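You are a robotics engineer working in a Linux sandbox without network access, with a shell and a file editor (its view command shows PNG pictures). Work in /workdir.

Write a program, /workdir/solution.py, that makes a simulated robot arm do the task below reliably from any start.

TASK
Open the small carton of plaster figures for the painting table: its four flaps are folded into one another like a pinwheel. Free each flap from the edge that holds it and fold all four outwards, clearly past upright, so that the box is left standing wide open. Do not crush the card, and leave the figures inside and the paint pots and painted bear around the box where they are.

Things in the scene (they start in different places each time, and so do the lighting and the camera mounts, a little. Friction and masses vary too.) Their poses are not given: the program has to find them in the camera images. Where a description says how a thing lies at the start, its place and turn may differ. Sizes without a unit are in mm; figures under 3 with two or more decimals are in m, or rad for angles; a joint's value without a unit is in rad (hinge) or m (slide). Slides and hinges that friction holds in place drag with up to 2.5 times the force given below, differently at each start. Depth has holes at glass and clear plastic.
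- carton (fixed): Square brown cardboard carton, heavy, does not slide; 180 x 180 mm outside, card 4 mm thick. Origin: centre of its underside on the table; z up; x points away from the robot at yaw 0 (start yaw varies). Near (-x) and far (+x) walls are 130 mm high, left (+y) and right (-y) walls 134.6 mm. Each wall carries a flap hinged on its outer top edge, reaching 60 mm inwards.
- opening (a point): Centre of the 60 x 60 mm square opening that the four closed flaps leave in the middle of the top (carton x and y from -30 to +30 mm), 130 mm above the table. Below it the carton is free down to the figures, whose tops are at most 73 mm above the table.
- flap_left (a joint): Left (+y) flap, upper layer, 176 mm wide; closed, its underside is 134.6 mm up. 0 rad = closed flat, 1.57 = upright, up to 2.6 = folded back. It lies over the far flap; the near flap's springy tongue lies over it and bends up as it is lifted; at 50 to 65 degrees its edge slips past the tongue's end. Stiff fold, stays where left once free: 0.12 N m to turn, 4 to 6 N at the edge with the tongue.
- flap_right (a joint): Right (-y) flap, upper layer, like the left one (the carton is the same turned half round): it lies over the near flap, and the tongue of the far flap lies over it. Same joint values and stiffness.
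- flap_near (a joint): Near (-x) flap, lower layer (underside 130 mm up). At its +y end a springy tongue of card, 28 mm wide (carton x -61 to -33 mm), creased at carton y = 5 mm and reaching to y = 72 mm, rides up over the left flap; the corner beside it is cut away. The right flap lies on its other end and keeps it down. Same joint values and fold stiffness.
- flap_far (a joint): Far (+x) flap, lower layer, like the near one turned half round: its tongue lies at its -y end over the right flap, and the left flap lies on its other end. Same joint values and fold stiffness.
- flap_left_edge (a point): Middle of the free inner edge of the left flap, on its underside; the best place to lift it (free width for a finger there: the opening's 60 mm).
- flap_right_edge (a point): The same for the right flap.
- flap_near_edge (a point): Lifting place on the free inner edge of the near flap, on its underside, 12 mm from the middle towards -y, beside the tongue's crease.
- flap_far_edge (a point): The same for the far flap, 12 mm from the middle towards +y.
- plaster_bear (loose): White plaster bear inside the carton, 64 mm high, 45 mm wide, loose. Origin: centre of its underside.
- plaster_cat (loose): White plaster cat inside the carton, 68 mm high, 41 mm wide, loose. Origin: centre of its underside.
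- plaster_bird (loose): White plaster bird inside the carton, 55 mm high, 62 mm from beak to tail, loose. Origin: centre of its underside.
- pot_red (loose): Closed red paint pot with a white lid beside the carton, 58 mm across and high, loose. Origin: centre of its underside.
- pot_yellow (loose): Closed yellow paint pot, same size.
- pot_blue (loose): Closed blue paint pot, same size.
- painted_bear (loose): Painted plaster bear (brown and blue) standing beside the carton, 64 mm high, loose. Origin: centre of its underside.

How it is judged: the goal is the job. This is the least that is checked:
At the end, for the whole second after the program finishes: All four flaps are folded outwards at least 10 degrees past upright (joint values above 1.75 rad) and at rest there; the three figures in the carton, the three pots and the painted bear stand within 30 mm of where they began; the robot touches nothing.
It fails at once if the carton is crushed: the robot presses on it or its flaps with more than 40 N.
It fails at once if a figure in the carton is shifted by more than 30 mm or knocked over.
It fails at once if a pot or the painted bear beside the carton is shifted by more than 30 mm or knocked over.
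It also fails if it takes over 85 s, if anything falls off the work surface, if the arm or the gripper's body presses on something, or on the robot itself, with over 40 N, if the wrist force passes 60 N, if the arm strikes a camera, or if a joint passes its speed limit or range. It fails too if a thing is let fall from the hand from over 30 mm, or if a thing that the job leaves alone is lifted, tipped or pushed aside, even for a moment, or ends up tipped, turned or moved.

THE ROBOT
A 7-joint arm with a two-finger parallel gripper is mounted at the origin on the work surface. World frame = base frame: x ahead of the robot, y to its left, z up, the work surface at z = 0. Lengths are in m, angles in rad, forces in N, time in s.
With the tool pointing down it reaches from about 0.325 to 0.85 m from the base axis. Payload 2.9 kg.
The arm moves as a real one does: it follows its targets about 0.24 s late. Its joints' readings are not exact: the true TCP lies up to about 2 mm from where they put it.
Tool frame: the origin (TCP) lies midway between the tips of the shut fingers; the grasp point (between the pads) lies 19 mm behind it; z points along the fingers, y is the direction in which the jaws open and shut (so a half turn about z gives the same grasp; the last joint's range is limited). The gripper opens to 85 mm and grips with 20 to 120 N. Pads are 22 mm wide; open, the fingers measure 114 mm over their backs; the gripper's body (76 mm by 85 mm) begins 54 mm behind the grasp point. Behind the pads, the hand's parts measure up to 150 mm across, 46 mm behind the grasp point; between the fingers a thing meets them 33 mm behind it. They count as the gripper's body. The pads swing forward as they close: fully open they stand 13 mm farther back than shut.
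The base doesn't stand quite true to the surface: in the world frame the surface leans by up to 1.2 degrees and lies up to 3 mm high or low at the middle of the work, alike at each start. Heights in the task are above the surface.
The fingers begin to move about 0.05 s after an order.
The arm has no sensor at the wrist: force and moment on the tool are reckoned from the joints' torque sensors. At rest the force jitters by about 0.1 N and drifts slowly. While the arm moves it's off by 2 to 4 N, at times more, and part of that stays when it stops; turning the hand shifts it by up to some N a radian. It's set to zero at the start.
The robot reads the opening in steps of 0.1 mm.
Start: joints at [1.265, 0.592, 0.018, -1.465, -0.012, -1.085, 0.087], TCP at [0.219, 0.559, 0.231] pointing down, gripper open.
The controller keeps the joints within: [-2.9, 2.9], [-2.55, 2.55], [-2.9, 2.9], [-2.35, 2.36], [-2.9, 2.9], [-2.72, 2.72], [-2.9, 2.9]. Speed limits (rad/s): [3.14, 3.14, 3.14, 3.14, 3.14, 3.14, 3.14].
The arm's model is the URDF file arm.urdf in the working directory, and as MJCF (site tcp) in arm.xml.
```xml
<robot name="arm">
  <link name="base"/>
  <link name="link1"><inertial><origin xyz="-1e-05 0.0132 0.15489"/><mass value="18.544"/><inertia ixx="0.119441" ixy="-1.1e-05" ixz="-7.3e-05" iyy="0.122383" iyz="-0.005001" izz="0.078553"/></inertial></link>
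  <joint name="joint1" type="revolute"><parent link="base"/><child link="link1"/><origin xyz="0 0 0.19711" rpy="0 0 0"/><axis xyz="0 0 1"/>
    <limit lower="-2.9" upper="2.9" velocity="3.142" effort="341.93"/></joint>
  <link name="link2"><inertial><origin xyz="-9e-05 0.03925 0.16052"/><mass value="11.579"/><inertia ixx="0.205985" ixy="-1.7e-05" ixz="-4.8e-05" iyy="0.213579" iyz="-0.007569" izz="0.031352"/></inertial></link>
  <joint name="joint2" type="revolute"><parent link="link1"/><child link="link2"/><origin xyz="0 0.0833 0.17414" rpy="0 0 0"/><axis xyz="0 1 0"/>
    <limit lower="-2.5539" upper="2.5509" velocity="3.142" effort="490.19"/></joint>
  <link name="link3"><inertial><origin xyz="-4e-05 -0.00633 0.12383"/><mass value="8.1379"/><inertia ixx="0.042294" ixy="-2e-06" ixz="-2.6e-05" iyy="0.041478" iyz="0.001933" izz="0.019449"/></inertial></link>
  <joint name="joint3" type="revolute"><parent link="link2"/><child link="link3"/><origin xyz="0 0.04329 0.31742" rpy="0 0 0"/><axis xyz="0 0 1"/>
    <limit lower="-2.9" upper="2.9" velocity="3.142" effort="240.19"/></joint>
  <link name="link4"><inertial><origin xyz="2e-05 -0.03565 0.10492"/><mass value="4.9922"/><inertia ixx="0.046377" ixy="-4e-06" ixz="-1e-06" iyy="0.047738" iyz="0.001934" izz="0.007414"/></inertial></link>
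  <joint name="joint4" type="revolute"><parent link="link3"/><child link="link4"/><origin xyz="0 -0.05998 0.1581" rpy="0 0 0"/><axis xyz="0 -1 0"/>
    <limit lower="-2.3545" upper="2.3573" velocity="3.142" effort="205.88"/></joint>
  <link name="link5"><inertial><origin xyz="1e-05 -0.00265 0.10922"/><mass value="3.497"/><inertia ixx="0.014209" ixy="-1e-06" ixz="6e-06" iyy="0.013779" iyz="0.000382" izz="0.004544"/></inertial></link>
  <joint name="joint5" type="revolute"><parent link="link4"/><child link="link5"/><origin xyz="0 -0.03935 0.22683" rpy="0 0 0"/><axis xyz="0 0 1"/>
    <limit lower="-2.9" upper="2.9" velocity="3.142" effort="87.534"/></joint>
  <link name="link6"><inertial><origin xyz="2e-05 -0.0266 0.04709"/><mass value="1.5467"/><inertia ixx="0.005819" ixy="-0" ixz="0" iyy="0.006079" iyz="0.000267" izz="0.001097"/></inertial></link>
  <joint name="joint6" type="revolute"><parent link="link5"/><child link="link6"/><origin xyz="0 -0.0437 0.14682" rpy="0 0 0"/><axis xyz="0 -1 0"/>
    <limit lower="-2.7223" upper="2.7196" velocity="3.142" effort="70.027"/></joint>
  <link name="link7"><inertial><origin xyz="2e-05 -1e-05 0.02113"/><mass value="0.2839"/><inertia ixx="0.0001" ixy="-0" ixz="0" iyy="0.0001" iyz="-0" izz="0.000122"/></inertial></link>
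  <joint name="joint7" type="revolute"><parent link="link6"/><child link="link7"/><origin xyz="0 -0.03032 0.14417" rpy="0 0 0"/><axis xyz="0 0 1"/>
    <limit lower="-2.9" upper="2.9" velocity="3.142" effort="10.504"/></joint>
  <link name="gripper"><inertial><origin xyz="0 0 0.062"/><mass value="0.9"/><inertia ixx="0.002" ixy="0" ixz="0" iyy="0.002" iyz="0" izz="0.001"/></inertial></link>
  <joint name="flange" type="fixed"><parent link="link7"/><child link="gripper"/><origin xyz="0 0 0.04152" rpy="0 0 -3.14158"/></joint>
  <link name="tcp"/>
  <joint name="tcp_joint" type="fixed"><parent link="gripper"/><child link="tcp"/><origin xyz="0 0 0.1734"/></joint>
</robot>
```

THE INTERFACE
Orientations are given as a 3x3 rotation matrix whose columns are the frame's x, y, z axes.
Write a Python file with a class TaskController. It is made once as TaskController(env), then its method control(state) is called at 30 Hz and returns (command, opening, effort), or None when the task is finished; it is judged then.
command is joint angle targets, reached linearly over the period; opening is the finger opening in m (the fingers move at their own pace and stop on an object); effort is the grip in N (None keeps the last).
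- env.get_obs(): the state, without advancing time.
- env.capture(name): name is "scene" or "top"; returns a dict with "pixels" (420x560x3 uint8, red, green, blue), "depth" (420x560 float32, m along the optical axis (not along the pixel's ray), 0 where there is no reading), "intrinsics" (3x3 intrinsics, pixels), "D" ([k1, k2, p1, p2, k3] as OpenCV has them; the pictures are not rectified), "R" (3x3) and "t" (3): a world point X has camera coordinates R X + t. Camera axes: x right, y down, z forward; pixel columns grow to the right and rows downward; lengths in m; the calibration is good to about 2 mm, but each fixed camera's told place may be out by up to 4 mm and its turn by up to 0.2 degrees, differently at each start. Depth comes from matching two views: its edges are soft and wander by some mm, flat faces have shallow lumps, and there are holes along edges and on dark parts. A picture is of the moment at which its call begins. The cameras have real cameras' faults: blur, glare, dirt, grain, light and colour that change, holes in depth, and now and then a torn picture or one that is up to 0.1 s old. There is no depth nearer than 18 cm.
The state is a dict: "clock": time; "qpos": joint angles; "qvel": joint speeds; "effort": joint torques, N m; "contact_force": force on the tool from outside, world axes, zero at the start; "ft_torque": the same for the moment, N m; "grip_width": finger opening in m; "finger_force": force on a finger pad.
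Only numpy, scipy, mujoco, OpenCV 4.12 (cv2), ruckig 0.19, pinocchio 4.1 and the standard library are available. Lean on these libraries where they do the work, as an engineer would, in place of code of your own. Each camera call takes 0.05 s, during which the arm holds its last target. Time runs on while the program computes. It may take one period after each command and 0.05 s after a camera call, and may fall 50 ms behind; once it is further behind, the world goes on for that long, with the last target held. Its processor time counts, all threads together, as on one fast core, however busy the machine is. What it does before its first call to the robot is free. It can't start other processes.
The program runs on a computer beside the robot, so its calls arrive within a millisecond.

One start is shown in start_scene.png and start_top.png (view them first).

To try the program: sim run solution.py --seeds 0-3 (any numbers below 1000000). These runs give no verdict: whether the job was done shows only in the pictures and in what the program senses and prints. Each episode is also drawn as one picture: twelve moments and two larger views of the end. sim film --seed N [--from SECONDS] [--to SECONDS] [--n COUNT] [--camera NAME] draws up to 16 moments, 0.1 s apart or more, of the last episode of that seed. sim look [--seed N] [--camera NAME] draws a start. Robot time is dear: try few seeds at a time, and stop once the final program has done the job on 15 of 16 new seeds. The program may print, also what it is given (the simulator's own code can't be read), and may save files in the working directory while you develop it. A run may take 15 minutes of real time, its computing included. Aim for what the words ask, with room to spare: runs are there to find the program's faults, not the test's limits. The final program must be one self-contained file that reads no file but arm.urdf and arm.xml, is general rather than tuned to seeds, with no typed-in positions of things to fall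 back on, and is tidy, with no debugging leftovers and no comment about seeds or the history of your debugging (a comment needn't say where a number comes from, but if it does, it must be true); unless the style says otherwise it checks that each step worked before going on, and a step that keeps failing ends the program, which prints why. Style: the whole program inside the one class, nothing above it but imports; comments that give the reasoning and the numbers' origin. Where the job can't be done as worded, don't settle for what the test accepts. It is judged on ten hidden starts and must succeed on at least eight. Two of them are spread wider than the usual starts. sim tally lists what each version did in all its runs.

View /workdir/start_scene.png

View /workdir/start_top.png

```bash
cd /workdir; ls -la; cat arm.xml; sim --help; nproc; python -V
```

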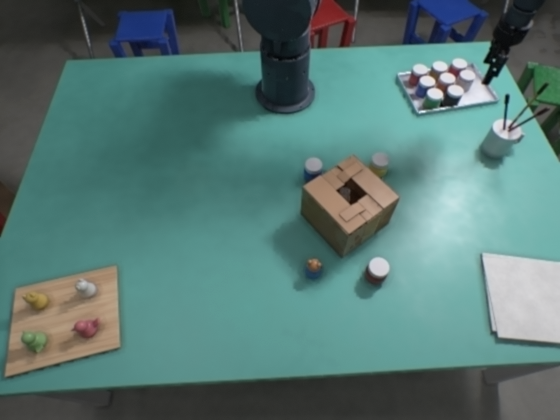

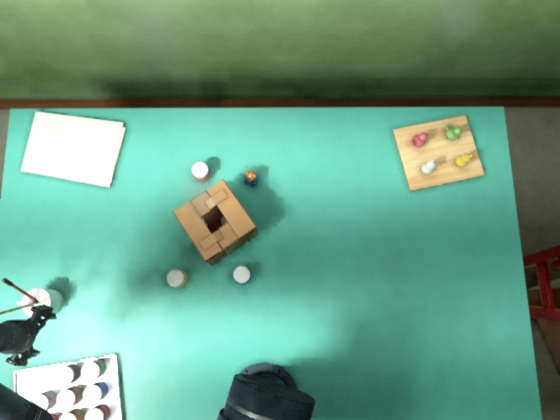

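```text
total 528
drwxr-xr-x  3 agent agent   4096 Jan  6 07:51 .
drwxr-xr-x 23 root  root    4096 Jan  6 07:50 ..
-rw-r--r--  1 agent agent   3506 Jan  1  1970 arm.urdf
-rw-r--r--  1 agent agent   2439 Jan  1  1970 arm.xml
drwxr-xr-x  2 agent agent   4096 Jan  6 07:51 pics
-rw-r--r--  1 agent agent 229934 Jan  1  1970 start_scene.png
-rw-r--r--  1 agent agent 283129 Jan  1  1970 start_top.png
<mujoco model="arm">
  <compiler angle="radian" eulerseq="XYZ"/>
  <worldbody>
    <body name="link1" pos="0 0 0.19711" euler="0 0 0">
      <joint name="joint1" axis="0 0 1" range="-2.9 2.9" armature="8.77"/>
      <inertial pos="-1e-05 0.0132 0.15489" mass="18.544" fullinertia="0.119441 0.122383 0.078553 -1.1e-05 -7.3e-05 -0.005001"/>
      <body name="link2" pos="0 0.0833 0.17414" euler="0 0 0">
        <joint name="joint2" axis="0 1 0" range="-2.5539 2.5509" armature="25.7"/>
        <inertial pos="-9e-05 0.03925 0.16052" mass="11.579" fullinertia="0.205985 0.213579 0.031352 -1.7e-05 -4.8e-05 -0.007569"/>
        <body name="link3" pos="0 0.04329 0.31742" euler="0 0 0">
          <joint name="joint3" axis="0 0 1" range="-2.9 2.9" armature="4.81"/>
          <inertial pos="-4e-05 -0.00633 0.12383" mass="8.1379" fullinertia="0.042294 0.041478 0.019449 -2e-06 -2.6e-05 0.001933"/>
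          <body name="link4" pos="0 -0.05998 0.1581" euler="0 0 0">
            <joint name="joint4" axis="0 -1 0" range="-2.3545 2.3573" armature="4.63"/>
            <inertial pos="2e-05 -0.03565 0.10492" mass="4.9922" fullinertia="0.046377 0.047738 0.007414 -4e-06 -1e-06 0.001934"/>
            <body name="link5" pos="0 -0.03935 0.22683" euler="0 0 0">
              <joint name="joint5" axis="0 0 1" range="-2.9 2.9" armature="0.949"/>
              <inertial pos="1e-05 -0.00265 0.10922" mass="3.497" fullinertia="0.014209 0.013779 0.004544 -1e-06 6e-06 0.000382"/>
              <body name="link6" pos="0 -0.0437 0.14682" euler="0 0 0">
                <joint name="joint6" axis="0 -1 0" range="-2.7223 2.7196" armature="0.903"/>
                <inertial pos="2e-05 -0.0266 0.04709" mass="1.5467" fullinertia="0.005819 0.006079 0.001097 -0 0 0.000267"/>
                <body name="link7" pos="0 -0.03032 0.14417" euler="0 0 0">
                  <joint name="joint7" axis="0 0 1" range="-2.9 2.9" armature="0.0408"/>
                  <inertial pos="2e-05 -1e-05 0.02113" mass="0.2839" fullinertia="0.0001 0.0001 0.000122 -0 0 -0"/>
                  <body name="gripper" pos="0 0 0.04152" euler="0 0 -3.14158">
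                    <inertial pos="0 0 0.062" mass="0.9" diaginertia="0.002 0.002 0.001"/>
                    <site name="tcp" pos="0 0 0.1734"/>
                  </body>
                </body>
              </body>
            </body>
          </body>
        </body>
      </body>
    </body>
  </worldbody>
</mujoco>usage: sim [-h] {run,look,film,tally} ...

positional arguments:
  {run,look,film,tally}

options:
  -h, --help            show this help message and exit
4
Python 3.13.15
```

```bash
cd /workdir; sim run --help; sim look --help; sim film --help; mkdir -p data; cat > cap.py <<'E'
import numpy as np, pickle, time, os
class TaskController:
    def __init__(s, env):
        s.env=env
    def control(s, st):
        d={'st':st}
        for n in ('top','scene'):
            d[n]=[s.env.capture(n) for _ in range(4)]
        fn='/workdir/data/cap_%d.pkl'%(time.time_ns())
        pickle.dump(d,open(fn,'wb'))
        print(fn,st)
        return None
E
sim run cap.py --seeds 0-5; ls data pics
```

```text
usage: sim run [-h] [--seeds SEEDS] [--film] program

positional arguments:
  program

options:
  -h, --help     show this help message and exit
  --seeds SEEDS
  --film
usage: sim look [-h] [--seed SEED] [--camera CAMERA]

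options:
  -h, --help       show this help message and exit
  --seed SEED
  --camera CAMERA
usage: sim film [-h] [--seed SEED] [--from START] [--to STOP] [--n N]
                [--camera CAMERA]

options:
  -h, --help       show this help message and exit
  --seed SEED
  --from START
  --to STOP
  --n N
  --camera CAMERA
seed 0: ran (1.7 s)
  peaks (forces smoothed over 0.04 s; joint_speed as a share of its limit): {'wrist_N': 0.62, 'joint_speed': 0.0}
  printed:
    /workdir/data/cap_1799222000412123709.pkl {'clock': 0.0, 'qpos': array([ 1.26469543,  0.60212956,  0.0200799 , -1.47149001, -0.0104566 ,
           -1.08489951,  0.08720518]), 'qvel': array([-0.01158903, -0.00422161, -0.00985901,  0.00263232, -0.00227459,
            0.00293092,  0.00094126]), 'effort': array([-8.17764309e-01, -8.18726061e+01, -7.34482078e+00,  2.24928531e+01,
           -1.78169256e+00, -3.65051152e-02,  1.88313393e-02]), 'contact_force': array([0., 0., 0.]), 'ft_torque': array([-0.00309163, -0.00199978, -0.0046503 ]), 'finger_force': 0.0, 'grip_width': 0.085347}
seed 1: ran (1.7 s)
  peaks (forces smoothed over 0.04 s; joint_speed as a share of its limit): {'wrist_N': 0.62, 'joint_speed': 0.0}
  printed:
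    /workdir/data/cap_1799222000371520091.pkl {'clock': 0.0, 'qpos': array([ 1.26469874,  0.60213259,  0.02007528, -1.47149331, -0.01045567,
           -1.08489074,  0.08719863]), 'qvel': array([-0.01126635, -0.00340213, -0.0056491 ,  0.00454125, -0.00199761,
            0.00125599,  0.00157344]), 'effort': array([-8.15020610e-01, -8.18521904e+01, -7.33500619e+00,  2.25171557e+01,
           -1.76350649e+00, -2.86640465e-02,  1.85116839e-02]), 'contact_force': array([0., 0., 0.]), 'ft_torque': array([ 0.00458897, -0.01049934,  0.00310634]), 'finger_force': 0.0, 'grip_width': 0.085347}
seed 2: ran (1.7 s)
  peaks (forces smoothed over 0.04 s; joint_speed as a share of its limit): {'wrist_N': 0.62, 'joint_speed': 0.0}
  printed:
    /workdir/data/cap_1799222000063923939.pkl {'clock': 0.0, 'qpos': array([ 1.2647032 ,  0.60213271,  0.02007741, -1.47149032, -0.01045928,
           -1.08488808,  0.08720084]), 'qvel': array([-0.0080069 , -0.00252172, -0.00670918,  0.00102364, -0.00227001,
            0.00013009,  0.00089134]), 'effort': array([-8.18132617e-01, -8.18709297e+01, -7.36551911e+00,  2.24926304e+01,
           -1.77609945e+00, -3.51195290e-02, -3.25149481e-03]), 'contact_force': array([0., 0., 0.]), 'ft_torque': array([ 0.00115572,  0.00602944, -0.00328386]), 'finger_force': 0.0, 'grip_width': 0.085347}
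seed 3: ran (1.7 s)
  peaks (forces smoothed over 0.04 s; joint_speed as a share of its limit): {'wrist_N': 0.62, 'joint_speed': 0.0}
  printed:
    /workdir/data/cap_1799221999974334985.pkl {'clock': 0.0, 'qpos': array([ 1.26469999,  0.60213211,  0.0200741 , -1.4714907 , -0.0104512 ,
           -1.08489249,  0.08720188]), 'qvel': array([-0.00915871, -0.00208623, -0.00846701,  0.00153741, -0.00333906,
           -0.00176155,  0.00060359]), 'effort': array([-7.97405335e-01, -8.18622115e+01, -7.35486028e+00,  2.24739857e+01,
           -1.77663022e+00, -2.32697300e-02,  2.27725330e-02]), 'contact_force': array([0., 0., 0.]), 'ft_torque': array([-0.00305416, -0.00424583, -0.00649261]), 'finger_force': 0.0, 'grip_width': 0.085347}
seed 4: ran (1.7 s)
  peaks (forces smoothed over 0.04 s; joint_speed as a share of its limit): {'wrist_N': 0.62, 'joint_speed': 0.0}
  printed:
    /workdir/data/cap_1799222004410508420.pkl {'clock': 0.0, 'qpos': array([ 1.26469952,  0.60213273,  0.02007647, -1.47148804, -0.01045498,
           -1.08489272,  0.08719469]), 'qvel': array([-0.01002042, -0.00428763, -0.00904458,  0.00315273, -0.00249276,
           -0.00086096,  0.00059786]), 'effort': array([-8.10806079e-01, -8.18874523e+01, -7.36232085e+00,  2.24963744e+01,
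           -1.78591759e+00, -8.24264288e-03, -8.19720155e-03]), 'contact_force': array([0., 0., 0.]), 'ft_torque': array([ 0.01205949, -0.00866163,  0.01295051]), 'finger_force': 0.0, 'grip_width': 0.085347}
seed 5: ran (1.7 s)
  peaks (forces smoothed over 0.04 s; joint_speed as a share of its limit): {'wrist_N': 0.62, 'joint_speed': 0.0}
  printed:
    /workdir/data/cap_1799222004477331876.pkl {'clock': 0.0, 'qpos': array([ 1.26470024,  0.60212922,  0.02007561, -1.47149575, -0.01045435,
           -1.08489688,  0.08719368]), 'qvel': array([-0.01046473, -0.00526374, -0.00736054,  0.00259792, -0.00236642,
           -0.00320197, -0.00068149]), 'effort': array([-8.02290732e-01, -8.18924109e+01, -7.34360952e+00,  2.24645885e+01,
           -1.78960166e+00, -4.01897411e-02,  2.71626879e-02]), 'contact_force': array([0., 0., 0.]), 'ft_torque': array([-0.00101916,  0.00272798,  0.00437298]), 'finger_force': 0.0, 'grip_width': 0.085347}
6 run
data:
cap_1799221999974334985.pkl
cap_1799222000063923939.pkl
cap_1799222000371520091.pkl
cap_1799222000412123709.pkl
cap_1799222004410508420.pkl
cap_1799222004477331876.pkl

pics:
```

```bash
cd /workdir/data; mv cap_1799222000412123709.pkl s0.pkl; mv cap_1799222000371520091.pkl s1.pkl; mv cap_1799222000063923939.pkl s2.pkl; mv cap_1799221999974334985.pkl s3.pkl; mv cap_1799222004410508420.pkl s4.pkl; mv cap_1799222004477331876.pkl s5.pkl; cd ..; cat > v.py <<'E'
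import pickle,numpy as np,cv2
np.set_printoptions(precision=4,suppress=True)
def cloud(c):
    u,v=np.meshgrid(np.arange(560.),np.arange(420.))
    n=cv2.undistortPoints(np.stack([u,v],-1).reshape(-1,1,2),np.array(c['intrinsics']),np.array(c['D'])).reshape(420,560,2)
    P=np.dstack([n,np.ones((420,560))])*c['depth'][...,None]
    return (P-c['t'])@np.array(c['R'])
rows=[]
for s in range(6):
    d=pickle.load(open(f'data/s{s}.pkl','rb'))
    row=[]
    for n in('top','scene'):
        c=d[n][0]
        if s==0: print(c['intrinsics'],c['D'],c['R'],-np.array(c['R']).T@c['t'])
        P=cloud(c)
        m=(P[...,2]>.11)&(P[...,2]<.16)&(P[...,0]>.3)&(P[...,0]<.9)&(abs(P[...,1])<.4)&(c['depth']>0)
        ctr=np.median(P[m],0);print(s,n,ctr,m.sum())
        g=np.linspace(-.14,.14,420)
        X,Y=np.meshgrid(g,g)
        W=np.stack([ctr[0]-Y,ctr[1]-X,0*X+ctr[2]],-1).reshape(-1,3)
        uv=cv2.projectPoints(W,cv2.Rodrigues(np.array(c['R']))[0],np.array(c['t']),np.array(c['intrinsics']),np.array(c['D']))[0].reshape(420,420,2).astype('f4')
        im=np.mean([k['pixels'] for k in d[n]],0).astype('u1')
        row.append(cv2.remap(im,uv,None,cv2.INTER_CUBIC)[...,::-1])
        z=cv2.remap(P[...,2].astype('f4'),uv,None,cv2.INTER_NEAREST)
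        row.append(cv2.applyColorMap(np.clip((z-.11)/.04*255,0,255).astype('u1'),cv2.COLORMAP_JET))
    rows.append(np.hstack(row))
cv2.imwrite('a.png',np.vstack(rows[:3]));cv2.imwrite('b.png',np.vstack(rows[3:]))
E
python v.py; ls pics
```

View /workdir/a.png

View /workdir/b.png

```text
[[445.4625   0.     277.575 ]
 [  0.     445.4625 215.7125]
 [  0.       0.       1.    ]] [-0.0003  0.      0.      0.      0.    ] [[-0.022  -0.9998  0.0005]
 [-0.9805  0.0214 -0.1955]
 [ 0.1955 -0.0048 -0.9807]] [ 0.2981 -0.035   1.3983]
0 top [ 0.5441 -0.0491  0.1364] 3127
[[384.58   0.   279.5 ]
 [  0.   384.58 209.5 ]
 [  0.     0.     1.  ]] [-0.05  0.06  0.    0.    0.  ] [[ 0.0863  0.9963  0.0008]
 [ 0.8453 -0.0728 -0.5292]
 [-0.5272  0.0464 -0.8485]] [ 1.0897 -0.074   0.9703]
0 scene [ 0.5614 -0.0498  0.1375] 3822
1 top [0.562  0.0469 0.1344] 2945
1 scene [0.5921 0.0353 0.1313] 3979
2 top [0.5972 0.0138 0.1369] 2911
2 scene [0.6245 0.0178 0.1355] 3822
3 top [ 0.6054 -0.0369  0.1319] 2862
3 scene [ 0.6276 -0.0393  0.1332] 4035
4 top [ 0.5846 -0.0676  0.1302] 2841
4 scene [ 0.6126 -0.0629  0.1366] 4071
5 top [0.5013 0.1443 0.1403] 3175
5 scene [0.5311 0.1441 0.1368] 3441
```

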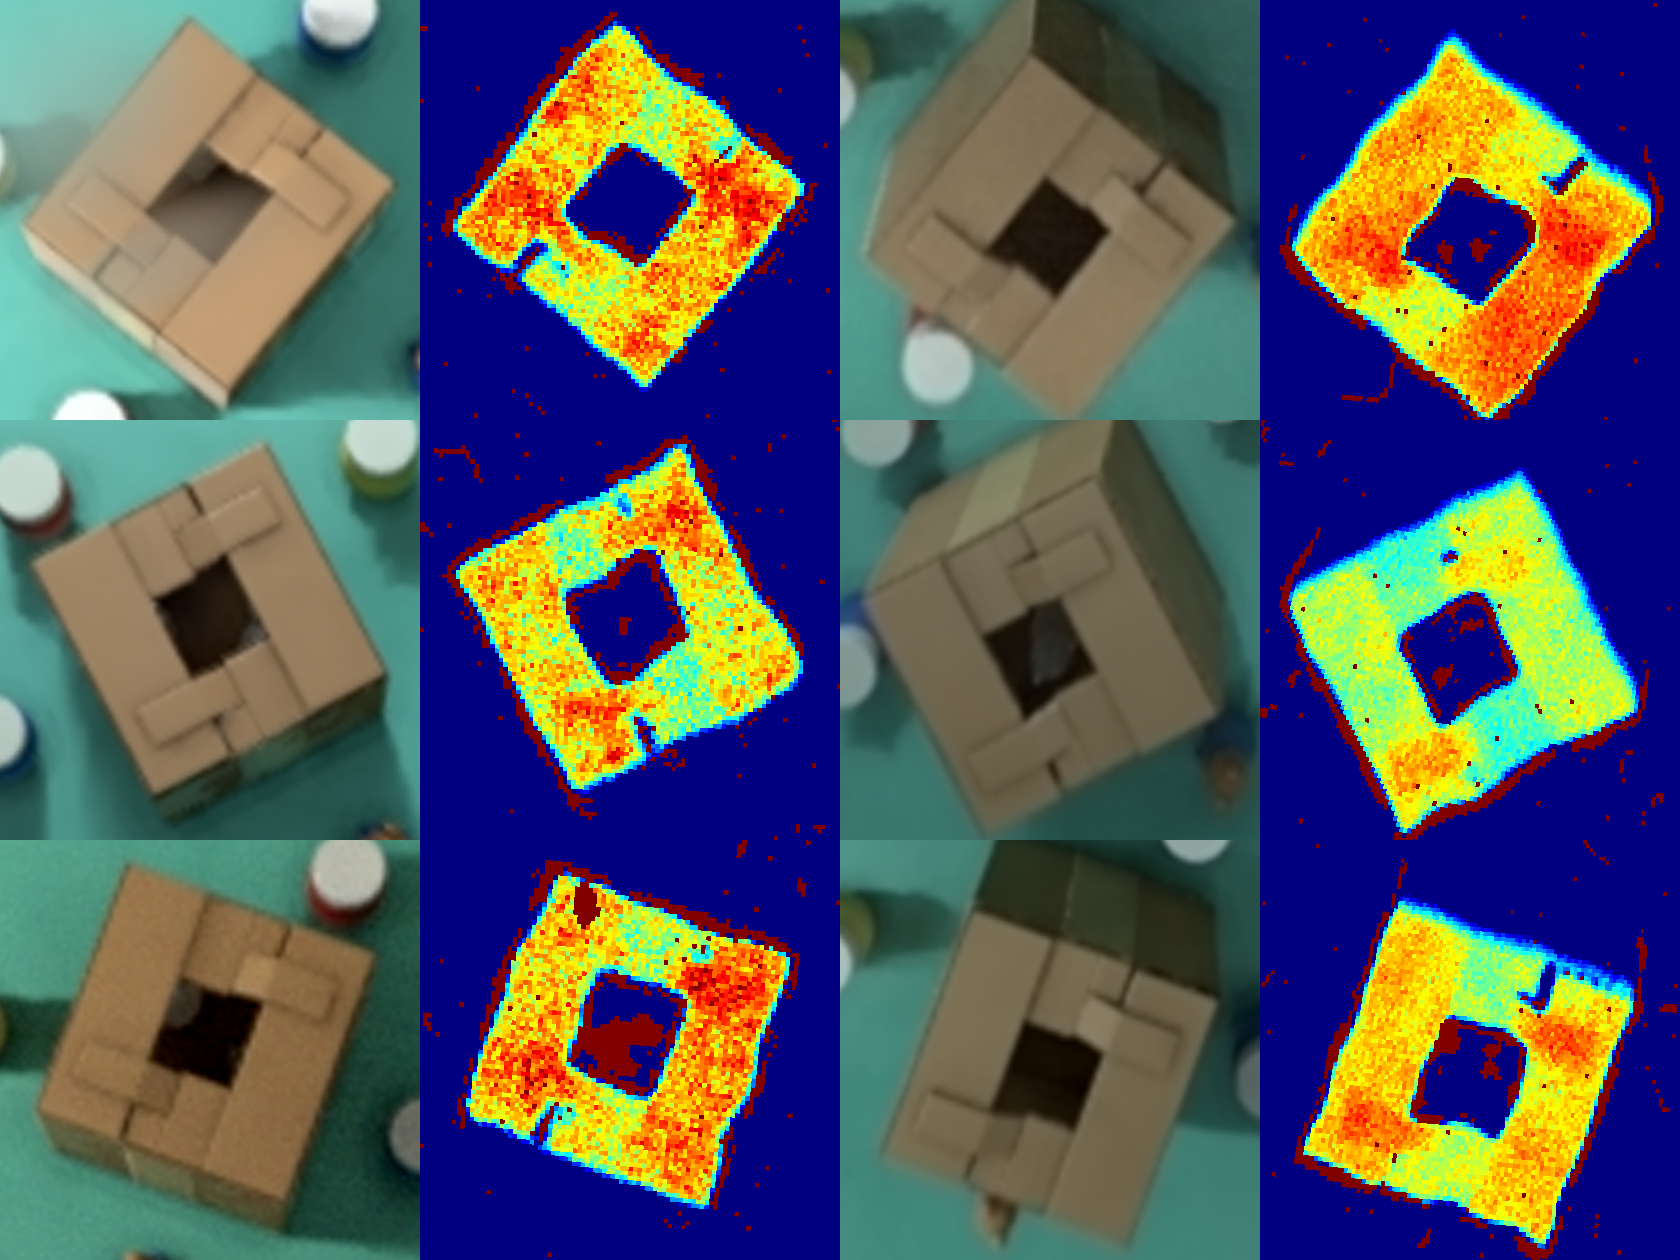

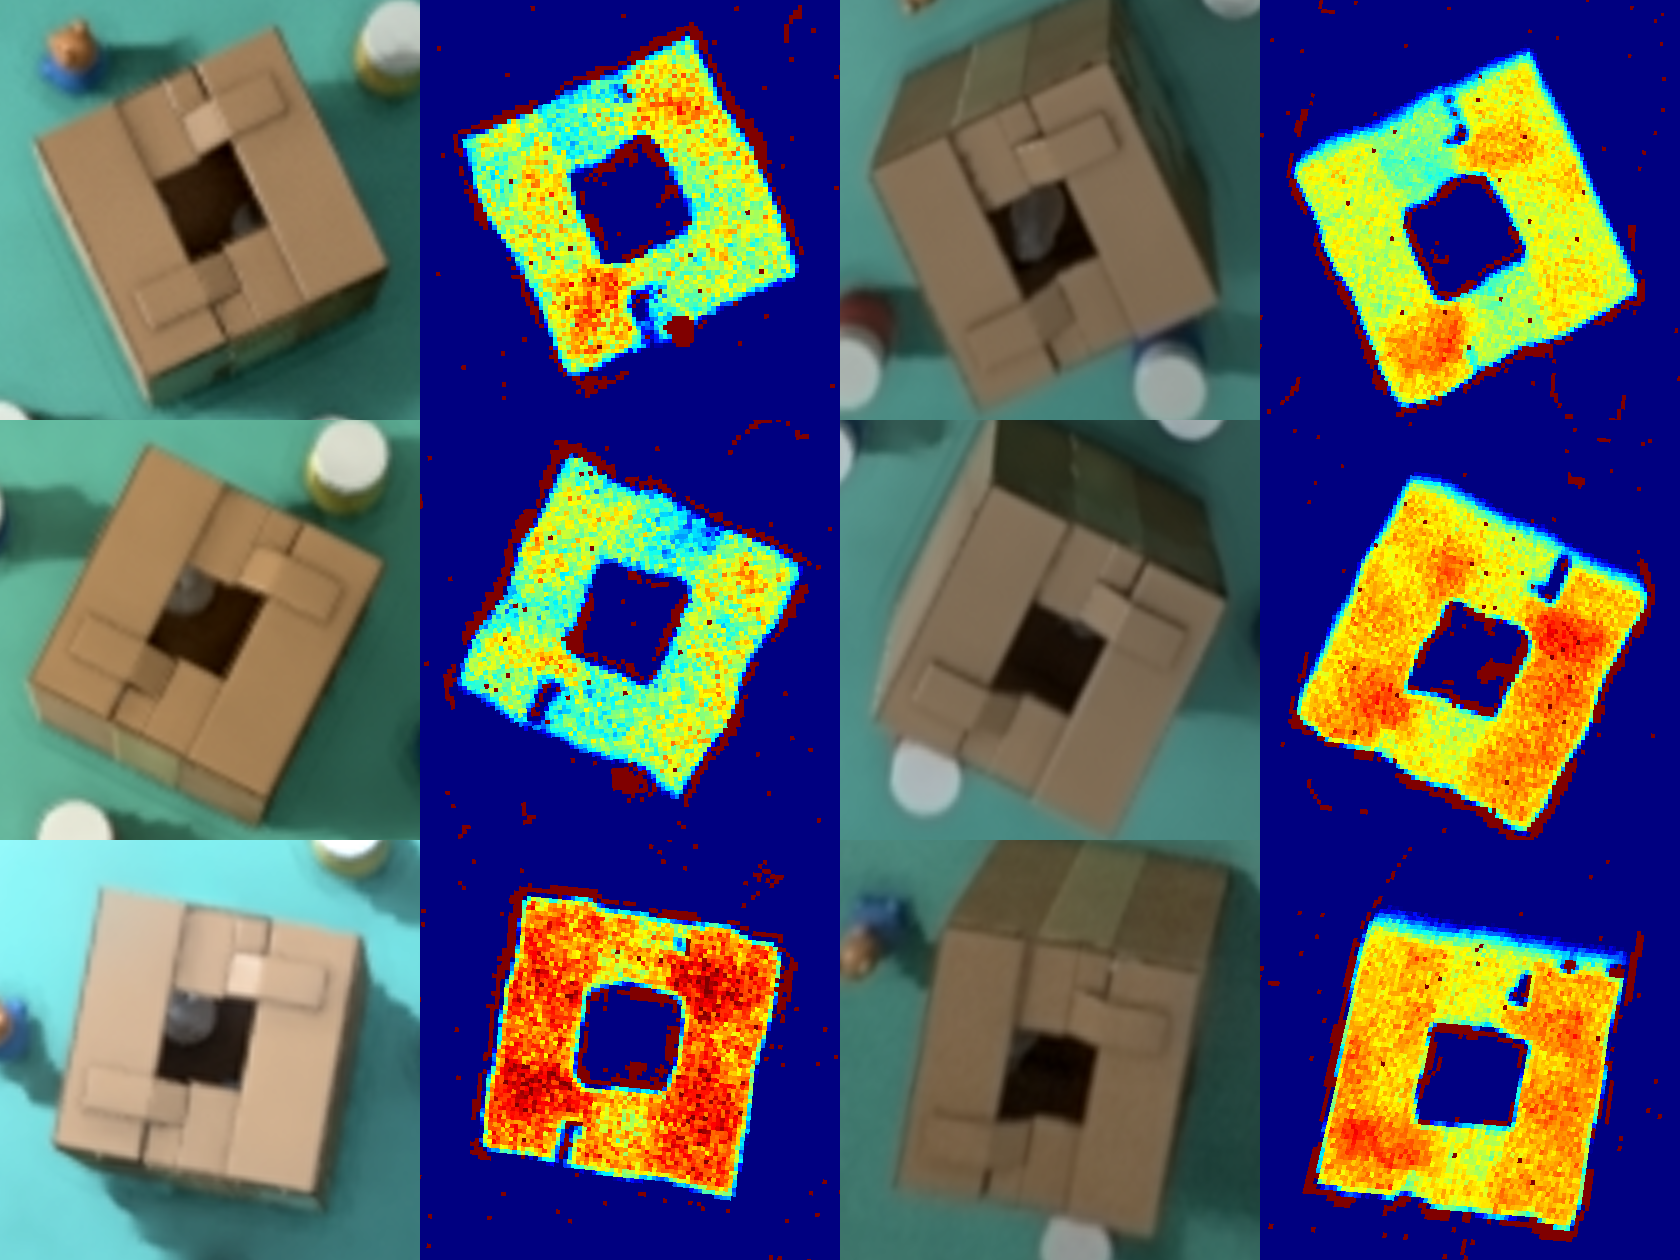

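```bash
cd /workdir; cat > solution.py <<'E'
import cv2
import mujoco
import numpy as np
from ruckig import InputParameter, Ruckig, Trajectory
from scipy import ndimage
from scipy.optimize import least_squares
from scipy.special import expit


class TaskController:
    """Opens the carton by hooking each flap with one finger of the open hand.

    The hand is tilted so that its lower finger slides through the opening and
    under a flap's edge, while the upper finger passes over the flap. The
    fingertip then rises and goes round the hinge until the flap lies well past
    upright. Left and right go first, as they lie on the other two. After each
    flap the arm swings aside and the cameras measure all four angles.

    A flap's frame has its origin in the middle of the hinge, x inwards, y along
    the hinge and z up; the closed flap's underside is its plane z = 0.
    """

    class Failure(Exception):
        """The job cannot go on; the message says why."""

    DT = 1 / 30
    TIME_LIMIT = 85.0
    CAMERAS = ("top", "scene")

    # The carton, from the task's description.
    HALF = 0.090
    FLAP = 0.060
    CARD = 0.004
    LID = 0.138  # about the mean of the layers' upper faces (134, 138.6, tongues 143 mm)
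    # Per flap: bearing of its wall in the carton's frame, hinge height, the flap
    # opposite, and the lifting place along the hinge. The lower flaps are lifted
    # 20 mm off the middle, which keeps the 22 mm pad 14 mm from the tongue's crease.
    FLAPS = {
        "left": (np.pi / 2, 0.1346, "right", 0.0),
        "right": (-np.pi / 2, 0.1346, "left", 0.0),
        "near": (np.pi, 0.130, "far", -0.020),
        "far": (0.0, 0.130, "near", -0.020),
    }

    # The hand, from the task's description: fully open, the inner corner of a
    # fingertip is half the opening to the side of the TCP and 13 mm behind it.
    OPENING = 0.085
    TIP_SETBACK = 0.013

    # The knuckle stands 32.5 mm behind the pad's face ((150 - 85) / 2). Tilted by
    # 35 degrees the opening is 47 mm wide across the finger, leaving 7 mm on
    # either side. The steeper tilts are for a carton at the limits of reach.
    TILTS = np.radians([35, 30, 25])
    CLEARANCE = 0.007
    # The fingertip works 12 mm inside the flap's edge, about twice the error that
    # the stated calibration of cameras and arm allows.
    RADIUS = 0.048
    # Flaps are pushed to 2.3 rad, 14 mm of tip travel short of their stop at 2.6.
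    # They count as open above 2.0, a good margin over the 1.75 asked for.
    GOAL_ANGLE = 2.3
    OPEN_ANGLE = 2.0

    # Force limits. The reading is off by up to 4 N in motion; a flap needs at most
    # about 10 N (2.5 times its fold, plus the tongue); the card crushes at 40 N.
    FREE_FORCE = 12.0
    PUSH_FORCE = 25.0
    TRIES = 3

    JOINT_LIMIT = np.array([2.9, 2.55, 2.9, 2.35, 2.9, 2.72, 2.9]) - 0.03
    # With the TCP this high the tilted hand clears an upright flap (195 mm).
    TRAVEL_HEIGHT = 0.30

    def __init__(self, env):
        self.env = env
        self.model = mujoco.MjModel.from_xml_path("arm.xml")
        self.data = mujoco.MjData(self.model)
        self.site = self.model.site("tcp").id
        self.state = None
        self.command = None
        self.posture = None
        self.carton_in_view = {}
        self.carton = None
        self.script = self.run()

    def control(self, state):
        self.state = state
        try:
            self.command = next(self.script)
        except StopIteration:
            return None
        except self.Failure as failure:
            print(f"Stopped: {failure}")
            return None
        return self.command, self.OPENING, None

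    # ------------------------------------------------------------------ the job

    def run(self):
        self.command = np.array(self.state["qpos"])
        self.posture = self.command.copy()
        yield from self.find_carton()
        angles = self.measure_flaps()

        # Straight up first: things stand on the table near the starting place.
        start = self.forward(self.command)
        raised = start.copy()
        raised[2, 3] = self.TRAVEL_HEIGHT + 0.03
        yield from self.travel(self.solve(raised, self.command))

        tries = dict.fromkeys(self.FLAPS, 0)
        while (name := self.next_flap(angles)) is not None:
            if tries[name] == self.TRIES:
                raise self.Failure(f"the {name} flap did not open in {self.TRIES} tries")
            # One flap with its check takes up to about 13 s.
            if self.state["clock"] > self.TIME_LIMIT - 15:
                raise self.Failure(f"no time left for the {name} flap")
            tries[name] += 1
            yield from self.open_flap(name, angles)
            yield from self.stand_aside()
            angles = self.measure_flaps()
        print("All four flaps are open.")

    def next_flap(self, angles):
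        """The upper pair first; of a pair the higher flap, which leaves more room."""
        for pair in (("left", "right"), ("near", "far")):
            shut = [name for name in pair if angles[name] < self.OPEN_ANGLE]
            if shut:
                return max(shut, key=angles.get)
        return None

    def open_flap(self, name, angles):
        """One try at a flap; ends with the hand above the carton, whatever happened."""
        enter, fold, leave = self.plan_flap(name, angles)
        yield from self.travel(enter[0])
        done = yield from self.follow(enter, self.FREE_FORCE)
        if done < len(enter):
            print(f"The finger met something on its way under the {name} flap.")
            yield from self.follow(enter[:done][::-1])
            return
        done = yield from self.follow(fold, self.PUSH_FORCE)
        if done < len(fold):
            print(f"The {name} flap resisted too much.")
            yield from self.follow(fold[:done][::-1])
            yield from self.follow(enter[::-1])
            return
        yield from self.follow(leave)

    def stand_aside(self):
        """Swings the arm out of both cameras' view of the carton."""
        goal = self.command.copy()
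        goal[:6] = self.posture[:6]
        goal[0] = np.arctan2(self.carton[1, 3], self.carton[0, 3]) + 0.7
        pose = self.forward(goal)
        pose[2, 3] = self.TRAVEL_HEIGHT + 0.03
        yield from self.travel(self.solve(pose, goal))
        yield from self.hold(0.4)

    # ----------------------------------------------------------------- planning

    def flap_frame(self, carton, name):
        bearing, height, _, _ = self.FLAPS[name]
        hinge = [self.HALF * np.cos(bearing), self.HALF * np.sin(bearing), height]
        return carton @ self.frame(bearing + np.pi, hinge)

    def tip_paths(self, angle, tilt):
        """The fingertip's ways in, round and out, as (x, z) points in the flap's frame."""
        back = np.array([np.sin(tilt), np.cos(tilt)])  # from the tip towards the wrist
        face = np.array([-np.cos(tilt), np.sin(tilt)])  # the way the pad looks

        def ray(a):
            return np.stack([np.cos(a), np.sin(a)], -1)

        # Rising straight up to the hinge's level, the pad meets the flap's edge
        # without sliding deeper under it, so friction helps and cannot wedge it.
        def on_track(a):
            return self.RADIUS * (ray(a) if a > 0 else np.array([1.0, a]))

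        # Start where the pad's face is CLEARANCE short of the flap's edge or, for a
        # flap steeper than the finger, where the tip is that far from its underside.
        track = np.arange(-1.2, self.GOAL_ANGLE, 0.01)
        points = np.array([on_track(a) for a in track])
        if angle < np.pi / 2 - tilt:
            first = np.argmax((self.FLAP * ray(angle) - points) @ face < self.CLEARANCE)
        else:
            first = np.searchsorted(track, angle - 2 * self.CLEARANCE / self.RADIUS)
        fold = points[first:]

        # The tip passes the edge with a further 5 mm of room, which it has as long
        # as the knuckle is still above the opening.
        above = fold[0] + 0.065 * back - 0.005 * face
        enter = [[above[0], 0.15], above, fold[0] + 0.025 * back - 0.005 * face, fold[0]]
        clear = fold[-1] + 0.030 * back
        leave = [fold[-1], clear, [clear[0], 0.15]]
        return np.array(enter), fold, np.array(leave)

    def plan_flap(self, name, angles):
        """Joint targets, one per period, for entering, folding and leaving."""
        frame = self.flap_frame(self.carton, name)
        along = self.FLAPS[name][3]
        for tilt in self.TILTS:
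            back = np.array([np.sin(tilt), 0, np.cos(tilt)])
            face = np.array([-np.cos(tilt), 0, np.sin(tilt)])
            to_tcp = self.OPENING / 2 * face - self.TIP_SETBACK * back
            enter, fold, leave = self.tip_paths(angles[name], tilt)
            # Slow wherever the finger is at or under the lid, brisk above it.
            stages = [
                np.vstack([self.timed(enter[:2], 0.20), self.timed(enter[1:], 0.04)]),
                self.timed(fold, 0.045),
                self.timed(leave, 0.15),
            ]
            tips = np.insert(np.vstack(stages), 1, along, axis=1)
            poses = np.tile(np.eye(4), (len(tips), 1, 1))
            poses[:, :3, 3] = tips + to_tcp
            # Either finger will do: take the one that needs less turn of the wrist.
            options = []
            for jaw in (face, -face):
                poses[:, :3, :3] = np.column_stack([np.cross(jaw, -back), jaw, -back])
                world = frame @ poses
                q = self.inverse(world[0], self.guess(world[0]))
                if q is not None:
                    options.append((abs(q[6]) + 0.5 * abs(q[6] - self.command[6]), q, world))
            for _, q, world in sorted(options, key=lambda option: option[0]):
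                path = []
                for pose in world:
                    if (q := self.inverse(pose, q)) is None:
                        break
                    path.append(q)
                else:
                    return np.split(np.array(path), np.cumsum([len(s) for s in stages[:2]]))
        raise self.Failure(f"the {name} flap is out of reach")

    def timed(self, points, speed):
        """Samples a polyline once per period, from rest to rest."""
        run = np.r_[0, np.cumsum(np.linalg.norm(np.diff(points, axis=0), axis=1))]
        s = self.profile([0.0], [run[-1]], speed, 0.6)[:, 0]
        return np.column_stack([np.interp(s, run, column) for column in points.T])

    def profile(self, start, goal, speed, acceleration):
        """A jerk-limited move, sampled once per period."""
        n = len(start)
        move, trajectory = InputParameter(n), Trajectory(n)
        move.current_position, move.target_position = list(start), list(goal)
        move.max_velocity = [speed] * n
        move.max_acceleration = [acceleration] * n
        move.max_jerk = [6 * acceleration] * n
        Ruckig(n).calculate(move, trajectory)
        steps = int(trajectory.duration / self.DT) + 1
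        times = np.linspace(0, trajectory.duration, steps + 1)[1:]
        return np.array([trajectory.at_time(t)[0] for t in times])

    # --------------------------------------------------------------- kinematics

    @staticmethod
    def frame(yaw, origin):
        pose = np.eye(4)
        pose[:2, :2] = [[np.cos(yaw), -np.sin(yaw)], [np.sin(yaw), np.cos(yaw)]]
        pose[:3, 3] = origin
        return pose

    def forward(self, q):
        self.data.qpos[:] = q
        mujoco.mj_kinematics(self.model, self.data)
        pose = np.eye(4)
        pose[:3, :3] = self.data.site_xmat[self.site].reshape(3, 3)
        pose[:3, 3] = self.data.site_xpos[self.site]
        return pose

    def guess(self, pose):
        """The starting posture, turned towards the pose, with the hand turned like it."""
        q = self.posture.copy()
        q[0] = np.arctan2(pose[1, 3], pose[0, 3])
        turn = self.forward(q)[:3, :3].T @ pose[:3, :3]
        q[6] += np.arctan2(turn[1, 0] - turn[0, 1], turn[0, 0] + turn[1, 1])
        return q

    def inverse(self, pose, q):
        """Damped least squares from q; None if the pose cannot be reached."""
        jacobian = np.zeros((6, 7))
        for _ in range(60):
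            now = self.forward(q)
            turn = cv2.Rodrigues(pose[:3, :3] @ now[:3, :3].T)[0].ravel()
            error = np.r_[pose[:3, 3] - now[:3, 3], turn]
            if np.abs(error).max() < 5e-5:
                return q
            mujoco.mj_comPos(self.model, self.data)
            mujoco.mj_jacSite(self.model, self.data, jacobian[:3], jacobian[3:], self.site)
            step = jacobian.T @ np.linalg.solve(jacobian @ jacobian.T + 1e-4 * np.eye(6), error)
            step *= min(1.0, 0.2 / np.abs(step).max())
            q = np.clip(q + step, -self.JOINT_LIMIT, self.JOINT_LIMIT)
        return None

    def solve(self, pose, q):
        q = self.inverse(pose, q)
        if q is None:
            raise self.Failure(f"the arm cannot reach {pose[:3, 3].round(3)}")
        return q

    # ------------------------------------------------------------------- motion

    def hold(self, seconds):
        for _ in range(round(seconds / self.DT)):
            yield self.command

    def travel(self, goal):
        """A free move above everything on the table, at under half the speed limit."""
        yield from self.profile(self.command, goal, 1.4, 3.0)

    def follow(self, path, force_limit=np.inf):
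        """Plays a path; returns how many of its targets were reached within the limit."""
        zero = np.array(self.state["contact_force"])
        for q in path:
            yield q
        return len(path)

    # --------------------------------------------------------------- perception

    def look(self, camera, frames):
        """A view whose depth is the median of several frames (NaN where unknown)."""
        shots = [self.env.capture(camera) for _ in range(frames)]
        view = {key: np.array(shots[0][key], float) for key in ("intrinsics", "D", "R", "t")}
        # Holes are zeros and sort first, so the readings' median lies after them.
        depths = np.sort([shot["depth"] for shot in shots], axis=0)
        holes = (depths == 0).sum(0)
        middle = np.minimum((holes + frames) // 2, frames - 1)
        depth = np.take_along_axis(depths, middle[None], 0)[0]
        view["depth"] = np.where(holes <= frames // 2, depth, np.nan)
        return view

    @staticmethod
    def cloud(view):
        rows, columns = view["depth"].shape
        pixels = np.mgrid[:rows, :columns][::-1].reshape(2, -1).T.astype(float)
        rays = cv2.undistortPoints(pixels[:, None], view["intrinsics"], view["D"])[:, 0]
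        points = np.c_[rays, np.ones(len(rays))] * view["depth"].reshape(-1, 1)
        return ((points - view["t"]) @ view["R"]).reshape(rows, columns, 3)

    @staticmethod
    def beyond(view, points):
        """How far behind each world point the surface seen there lies (NaN: unknown)."""
        local = points.reshape(-1, 3) @ view["R"].T + view["t"]
        pixels = cv2.projectPoints(local, np.zeros(3), np.zeros(3), view["intrinsics"], view["D"])[0]
        seen = ndimage.map_coordinates(view["depth"], pixels[:, 0, ::-1].T, order=0, cval=np.nan)
        return (seen - local[:, 2]).reshape(points.shape[:-1])

    @staticmethod
    def apply(pose, points):
        return points @ pose[:3, :3].T + pose[:3, 3]

    def table_frame(self, points):
        """A frame on the table's plane, above or below the world's origin."""
        points = points[np.abs(points[:, 2]) < 0.03][::5]
        design = np.c_[points[:, :2], np.ones(len(points))]
        keep = np.ones(len(points), bool)
        for band in (0.012, 0.008, 0.005, 0.005):
            plane = np.linalg.lstsq(design[keep], points[keep, 2], rcond=None)[0]
            keep = np.abs(design @ plane - points[:, 2]) < band
        pose = self.frame(0.0, [0, 0, plane[2]])
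        pose[:3, :3] = cv2.Rodrigues(np.array([plane[1], -plane[0], 0.0]))[0]
        return pose

    def locate(self, view):
        """The carton's pose as one camera has it, or None if it is not found."""
        cloud = self.cloud(view)
        reach = np.hypot(cloud[..., 0], cloud[..., 1])
        ahead = (reach > 0.2) & (reach < 0.95) & (cloud[..., 0] > 0.1)
        table = self.table_frame(cloud[ahead])
        cloud = self.apply(np.linalg.inv(table), cloud)

        # The lid is the largest patch at its height that has the carton's size.
        labels, _ = ndimage.label(ahead & (np.abs(cloud[..., 2] - self.LID) < 0.014))
        sizes = np.bincount(labels.ravel())[1:]
        for label in np.argsort(-sizes)[:5] + 1:
            lid = cloud[labels == label]
            centre, sides, degrees = cv2.minAreaRect(lid[:, :2].astype(np.float32))
            if np.abs(np.array(sides) - 2 * self.HALF).max() < 0.03:
                break
        else:
            return None

        # Fit the lid's outline, a square with a square hole, to where the camera
        # finds a surface in the lid's plane and where it sees past that plane.
        level = np.median(lid[:, 2])
        grid = np.mgrid[-0.14:0.14:0.002, -0.14:0.14:0.002].reshape(2, -1).T + centre
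        gap = self.beyond(view, self.apply(table, np.c_[grid, np.full(len(grid), level)]))
        solid = np.abs(gap) < 0.014

        def misfit(pose):
            ring = np.abs((grid - pose[:2]) @ self.frame(pose[2], 0)[:2, :2]).max(1)
            outer, inner = self.HALF + pose[3], self.HALF - self.FLAP + pose[4]
            return expit((outer - ring) / 0.002) * expit((ring - inner) / 0.002) - solid

        fit = least_squares(misfit, [*centre, np.radians(degrees), 0, 0], x_scale=[1, 1, 10, 1, 1])
        if np.abs(fit.x[3:]).max() > 0.008:
            return None

        # The outline repeats every quarter turn, but the lower flaps show between
        # the upper ones, 4.6 mm deeper: they lie along the carton's x axis.
        pose = self.frame(fit.x[2], [*fit.x[:2], 0])
        x, y, z = self.apply(np.linalg.inv(pose), lid).T
        step = (np.mean(z[(np.abs(y) > 0.04) & (np.abs(y) < 0.08) & (np.abs(x) < 0.025)])
                - np.mean(z[(np.abs(x) > 0.04) & (np.abs(x) < 0.08) & (np.abs(y) < 0.025)]))
        self.dbg = (fit.x, step, level, table)
        return table @ self.frame(fit.x[2], [*fit.x[:2], level - self.LID])
E
cat > t1.py <<'E'
import pickle,numpy as np,cv2,time,sys
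from solution import TaskController as T
np.set_printoptions(precision=4,suppress=True,linewidth=150)
class Env:
    def __init__(s,d): s.d=d;s.i=0
    def capture(s,n): s.i+=1; return s.d[n][s.i%4]
rows=[]
for s in range(6):
    d=pickle.load(open(f'data/s{s}.pkl','rb')); c=T(Env(d)); row=[]; ps=[]
    for n in c.CAMERAS:
        t=time.time(); v=c.look(n,4); p=c.locate(v); ps.append(p)
        f,step,level,tab=c.dbg
        print(s,n,p[:3,3]*1e3,'yaw %.1f'%(np.degrees(f[2])%90),f[3:]*1e3,'step %.1f level %.1f'%(step*1e3,level*1e3),tab[:3,2],'%.2f'%(time.time()-t))
        g=np.linspace(-.12,.12,480);X,Y=np.meshgrid(g,g)
        W=c.apply(p,np.stack([-Y,-X,0*X+.138],-1).reshape(-1,3))
        uv=cv2.projectPoints(W,cv2.Rodrigues(v['R'])[0],v['t'],v['intrinsics'],v['D'])[0].reshape(480,480,2).astype('f4')
        im=cv2.remap(np.mean([k['pixels'] for k in d[n]],0).astype('u1'),uv,None,cv2.INTER_CUBIC)[...,::-1].copy()
        cv2.rectangle(im,(60,60),(420,420),(0,0,255));cv2.rectangle(im,(180,180),(300,300),(0,0,255))
        rows.append(im)
    print('   diff',(c.apply(ps[0],np.array([0,0,.138]))-c.apply(ps[1],np.array([0,0,.138])))*1e3)
cv2.imwrite('a.png',np.vstack([np.hstack(rows[i:i+4]) for i in (0,4,8)]))
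E
python t1.py
```

View /workdir/a.png

```text
0 top [545.895  -49.2873  -1.953 ] yaw 51.0 [-3.82    2.9391] step -3.1 level 137.6 [0.0088 0.0011 1.    ] 0.14
0 scene [544.6359 -50.8829  -0.4388] yaw 51.0 [-0.612   3.3033] step -4.3 level 138.4 [ 0.0123 -0.0001  0.9999] 0.10
   diff [ 0.772   1.7603 -1.5092]
1 top [567.4608  47.5362  -3.9597] yaw 28.0 [-4.1978  4.0864] step 3.4 level 137.5 [ 0.0108 -0.0015  0.9999] 0.11
1 scene [577.4229  41.1425  -6.6592] yaw 27.5 [-0.7886  2.8533] step 3.5 level 138.0 [0.0079 0.0002 1.    ] 0.11
   diff [-9.5694  6.1634  2.6956]
2 top [604.9694  16.1002  -1.8277] yaw 68.7 [-3.8163  4.6657] step -5.2 level 137.4 [0.0069 0.0026 1.    ] 0.10
2 scene [607.514   17.101   -2.4244] yaw 69.0 [-2.9869  3.5933] step -4.1 level 138.0 [ 0.0082 -0.0014  1.    ] 0.11
   diff [-2.7246 -0.4528  0.5978]
3 top [607.2406 -38.461   -6.4735] yaw 25.5 [-3.3289  3.9026] step 5.1 level 137.6 [0.0088 0.0046 1.    ] 0.10
3 scene [612.7967 -36.3819  -4.7198] yaw 25.3 [-0.8541  2.9851] step 3.7 level 138.0 [0.0075 0.0035 1.    ] 0.11
   diff [-5.3745 -1.9284 -1.7558]
4 top [587.4687 -66.1135  -8.552 ] yaw 63.6 [-3.6396  3.126 ] step -4.1 level 138.2 [0.01   0.003  0.9999] 0.11
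4 scene [595.0892 -63.6598  -1.061 ] yaw 63.8 [-0.9847  2.0462] step -4.5 level 138.2 [0.0105 0.0009 0.9999] 0.12
   diff [-7.6796 -2.1705 -7.4909]
5 top [504.7279 144.4431   2.0711] yaw 79.2 [-3.9782  3.6953] step -4.4 level 137.5 [0.0088 0.0015 1.    ] 0.12
5 scene [513.2737 143.2138  -0.9042] yaw 79.4 [-2.0374  2.7924] step -4.0 level 138.0 [0.0106 0.0032 0.9999] 0.12
   diff [-8.794   1.0028  2.9783]
```

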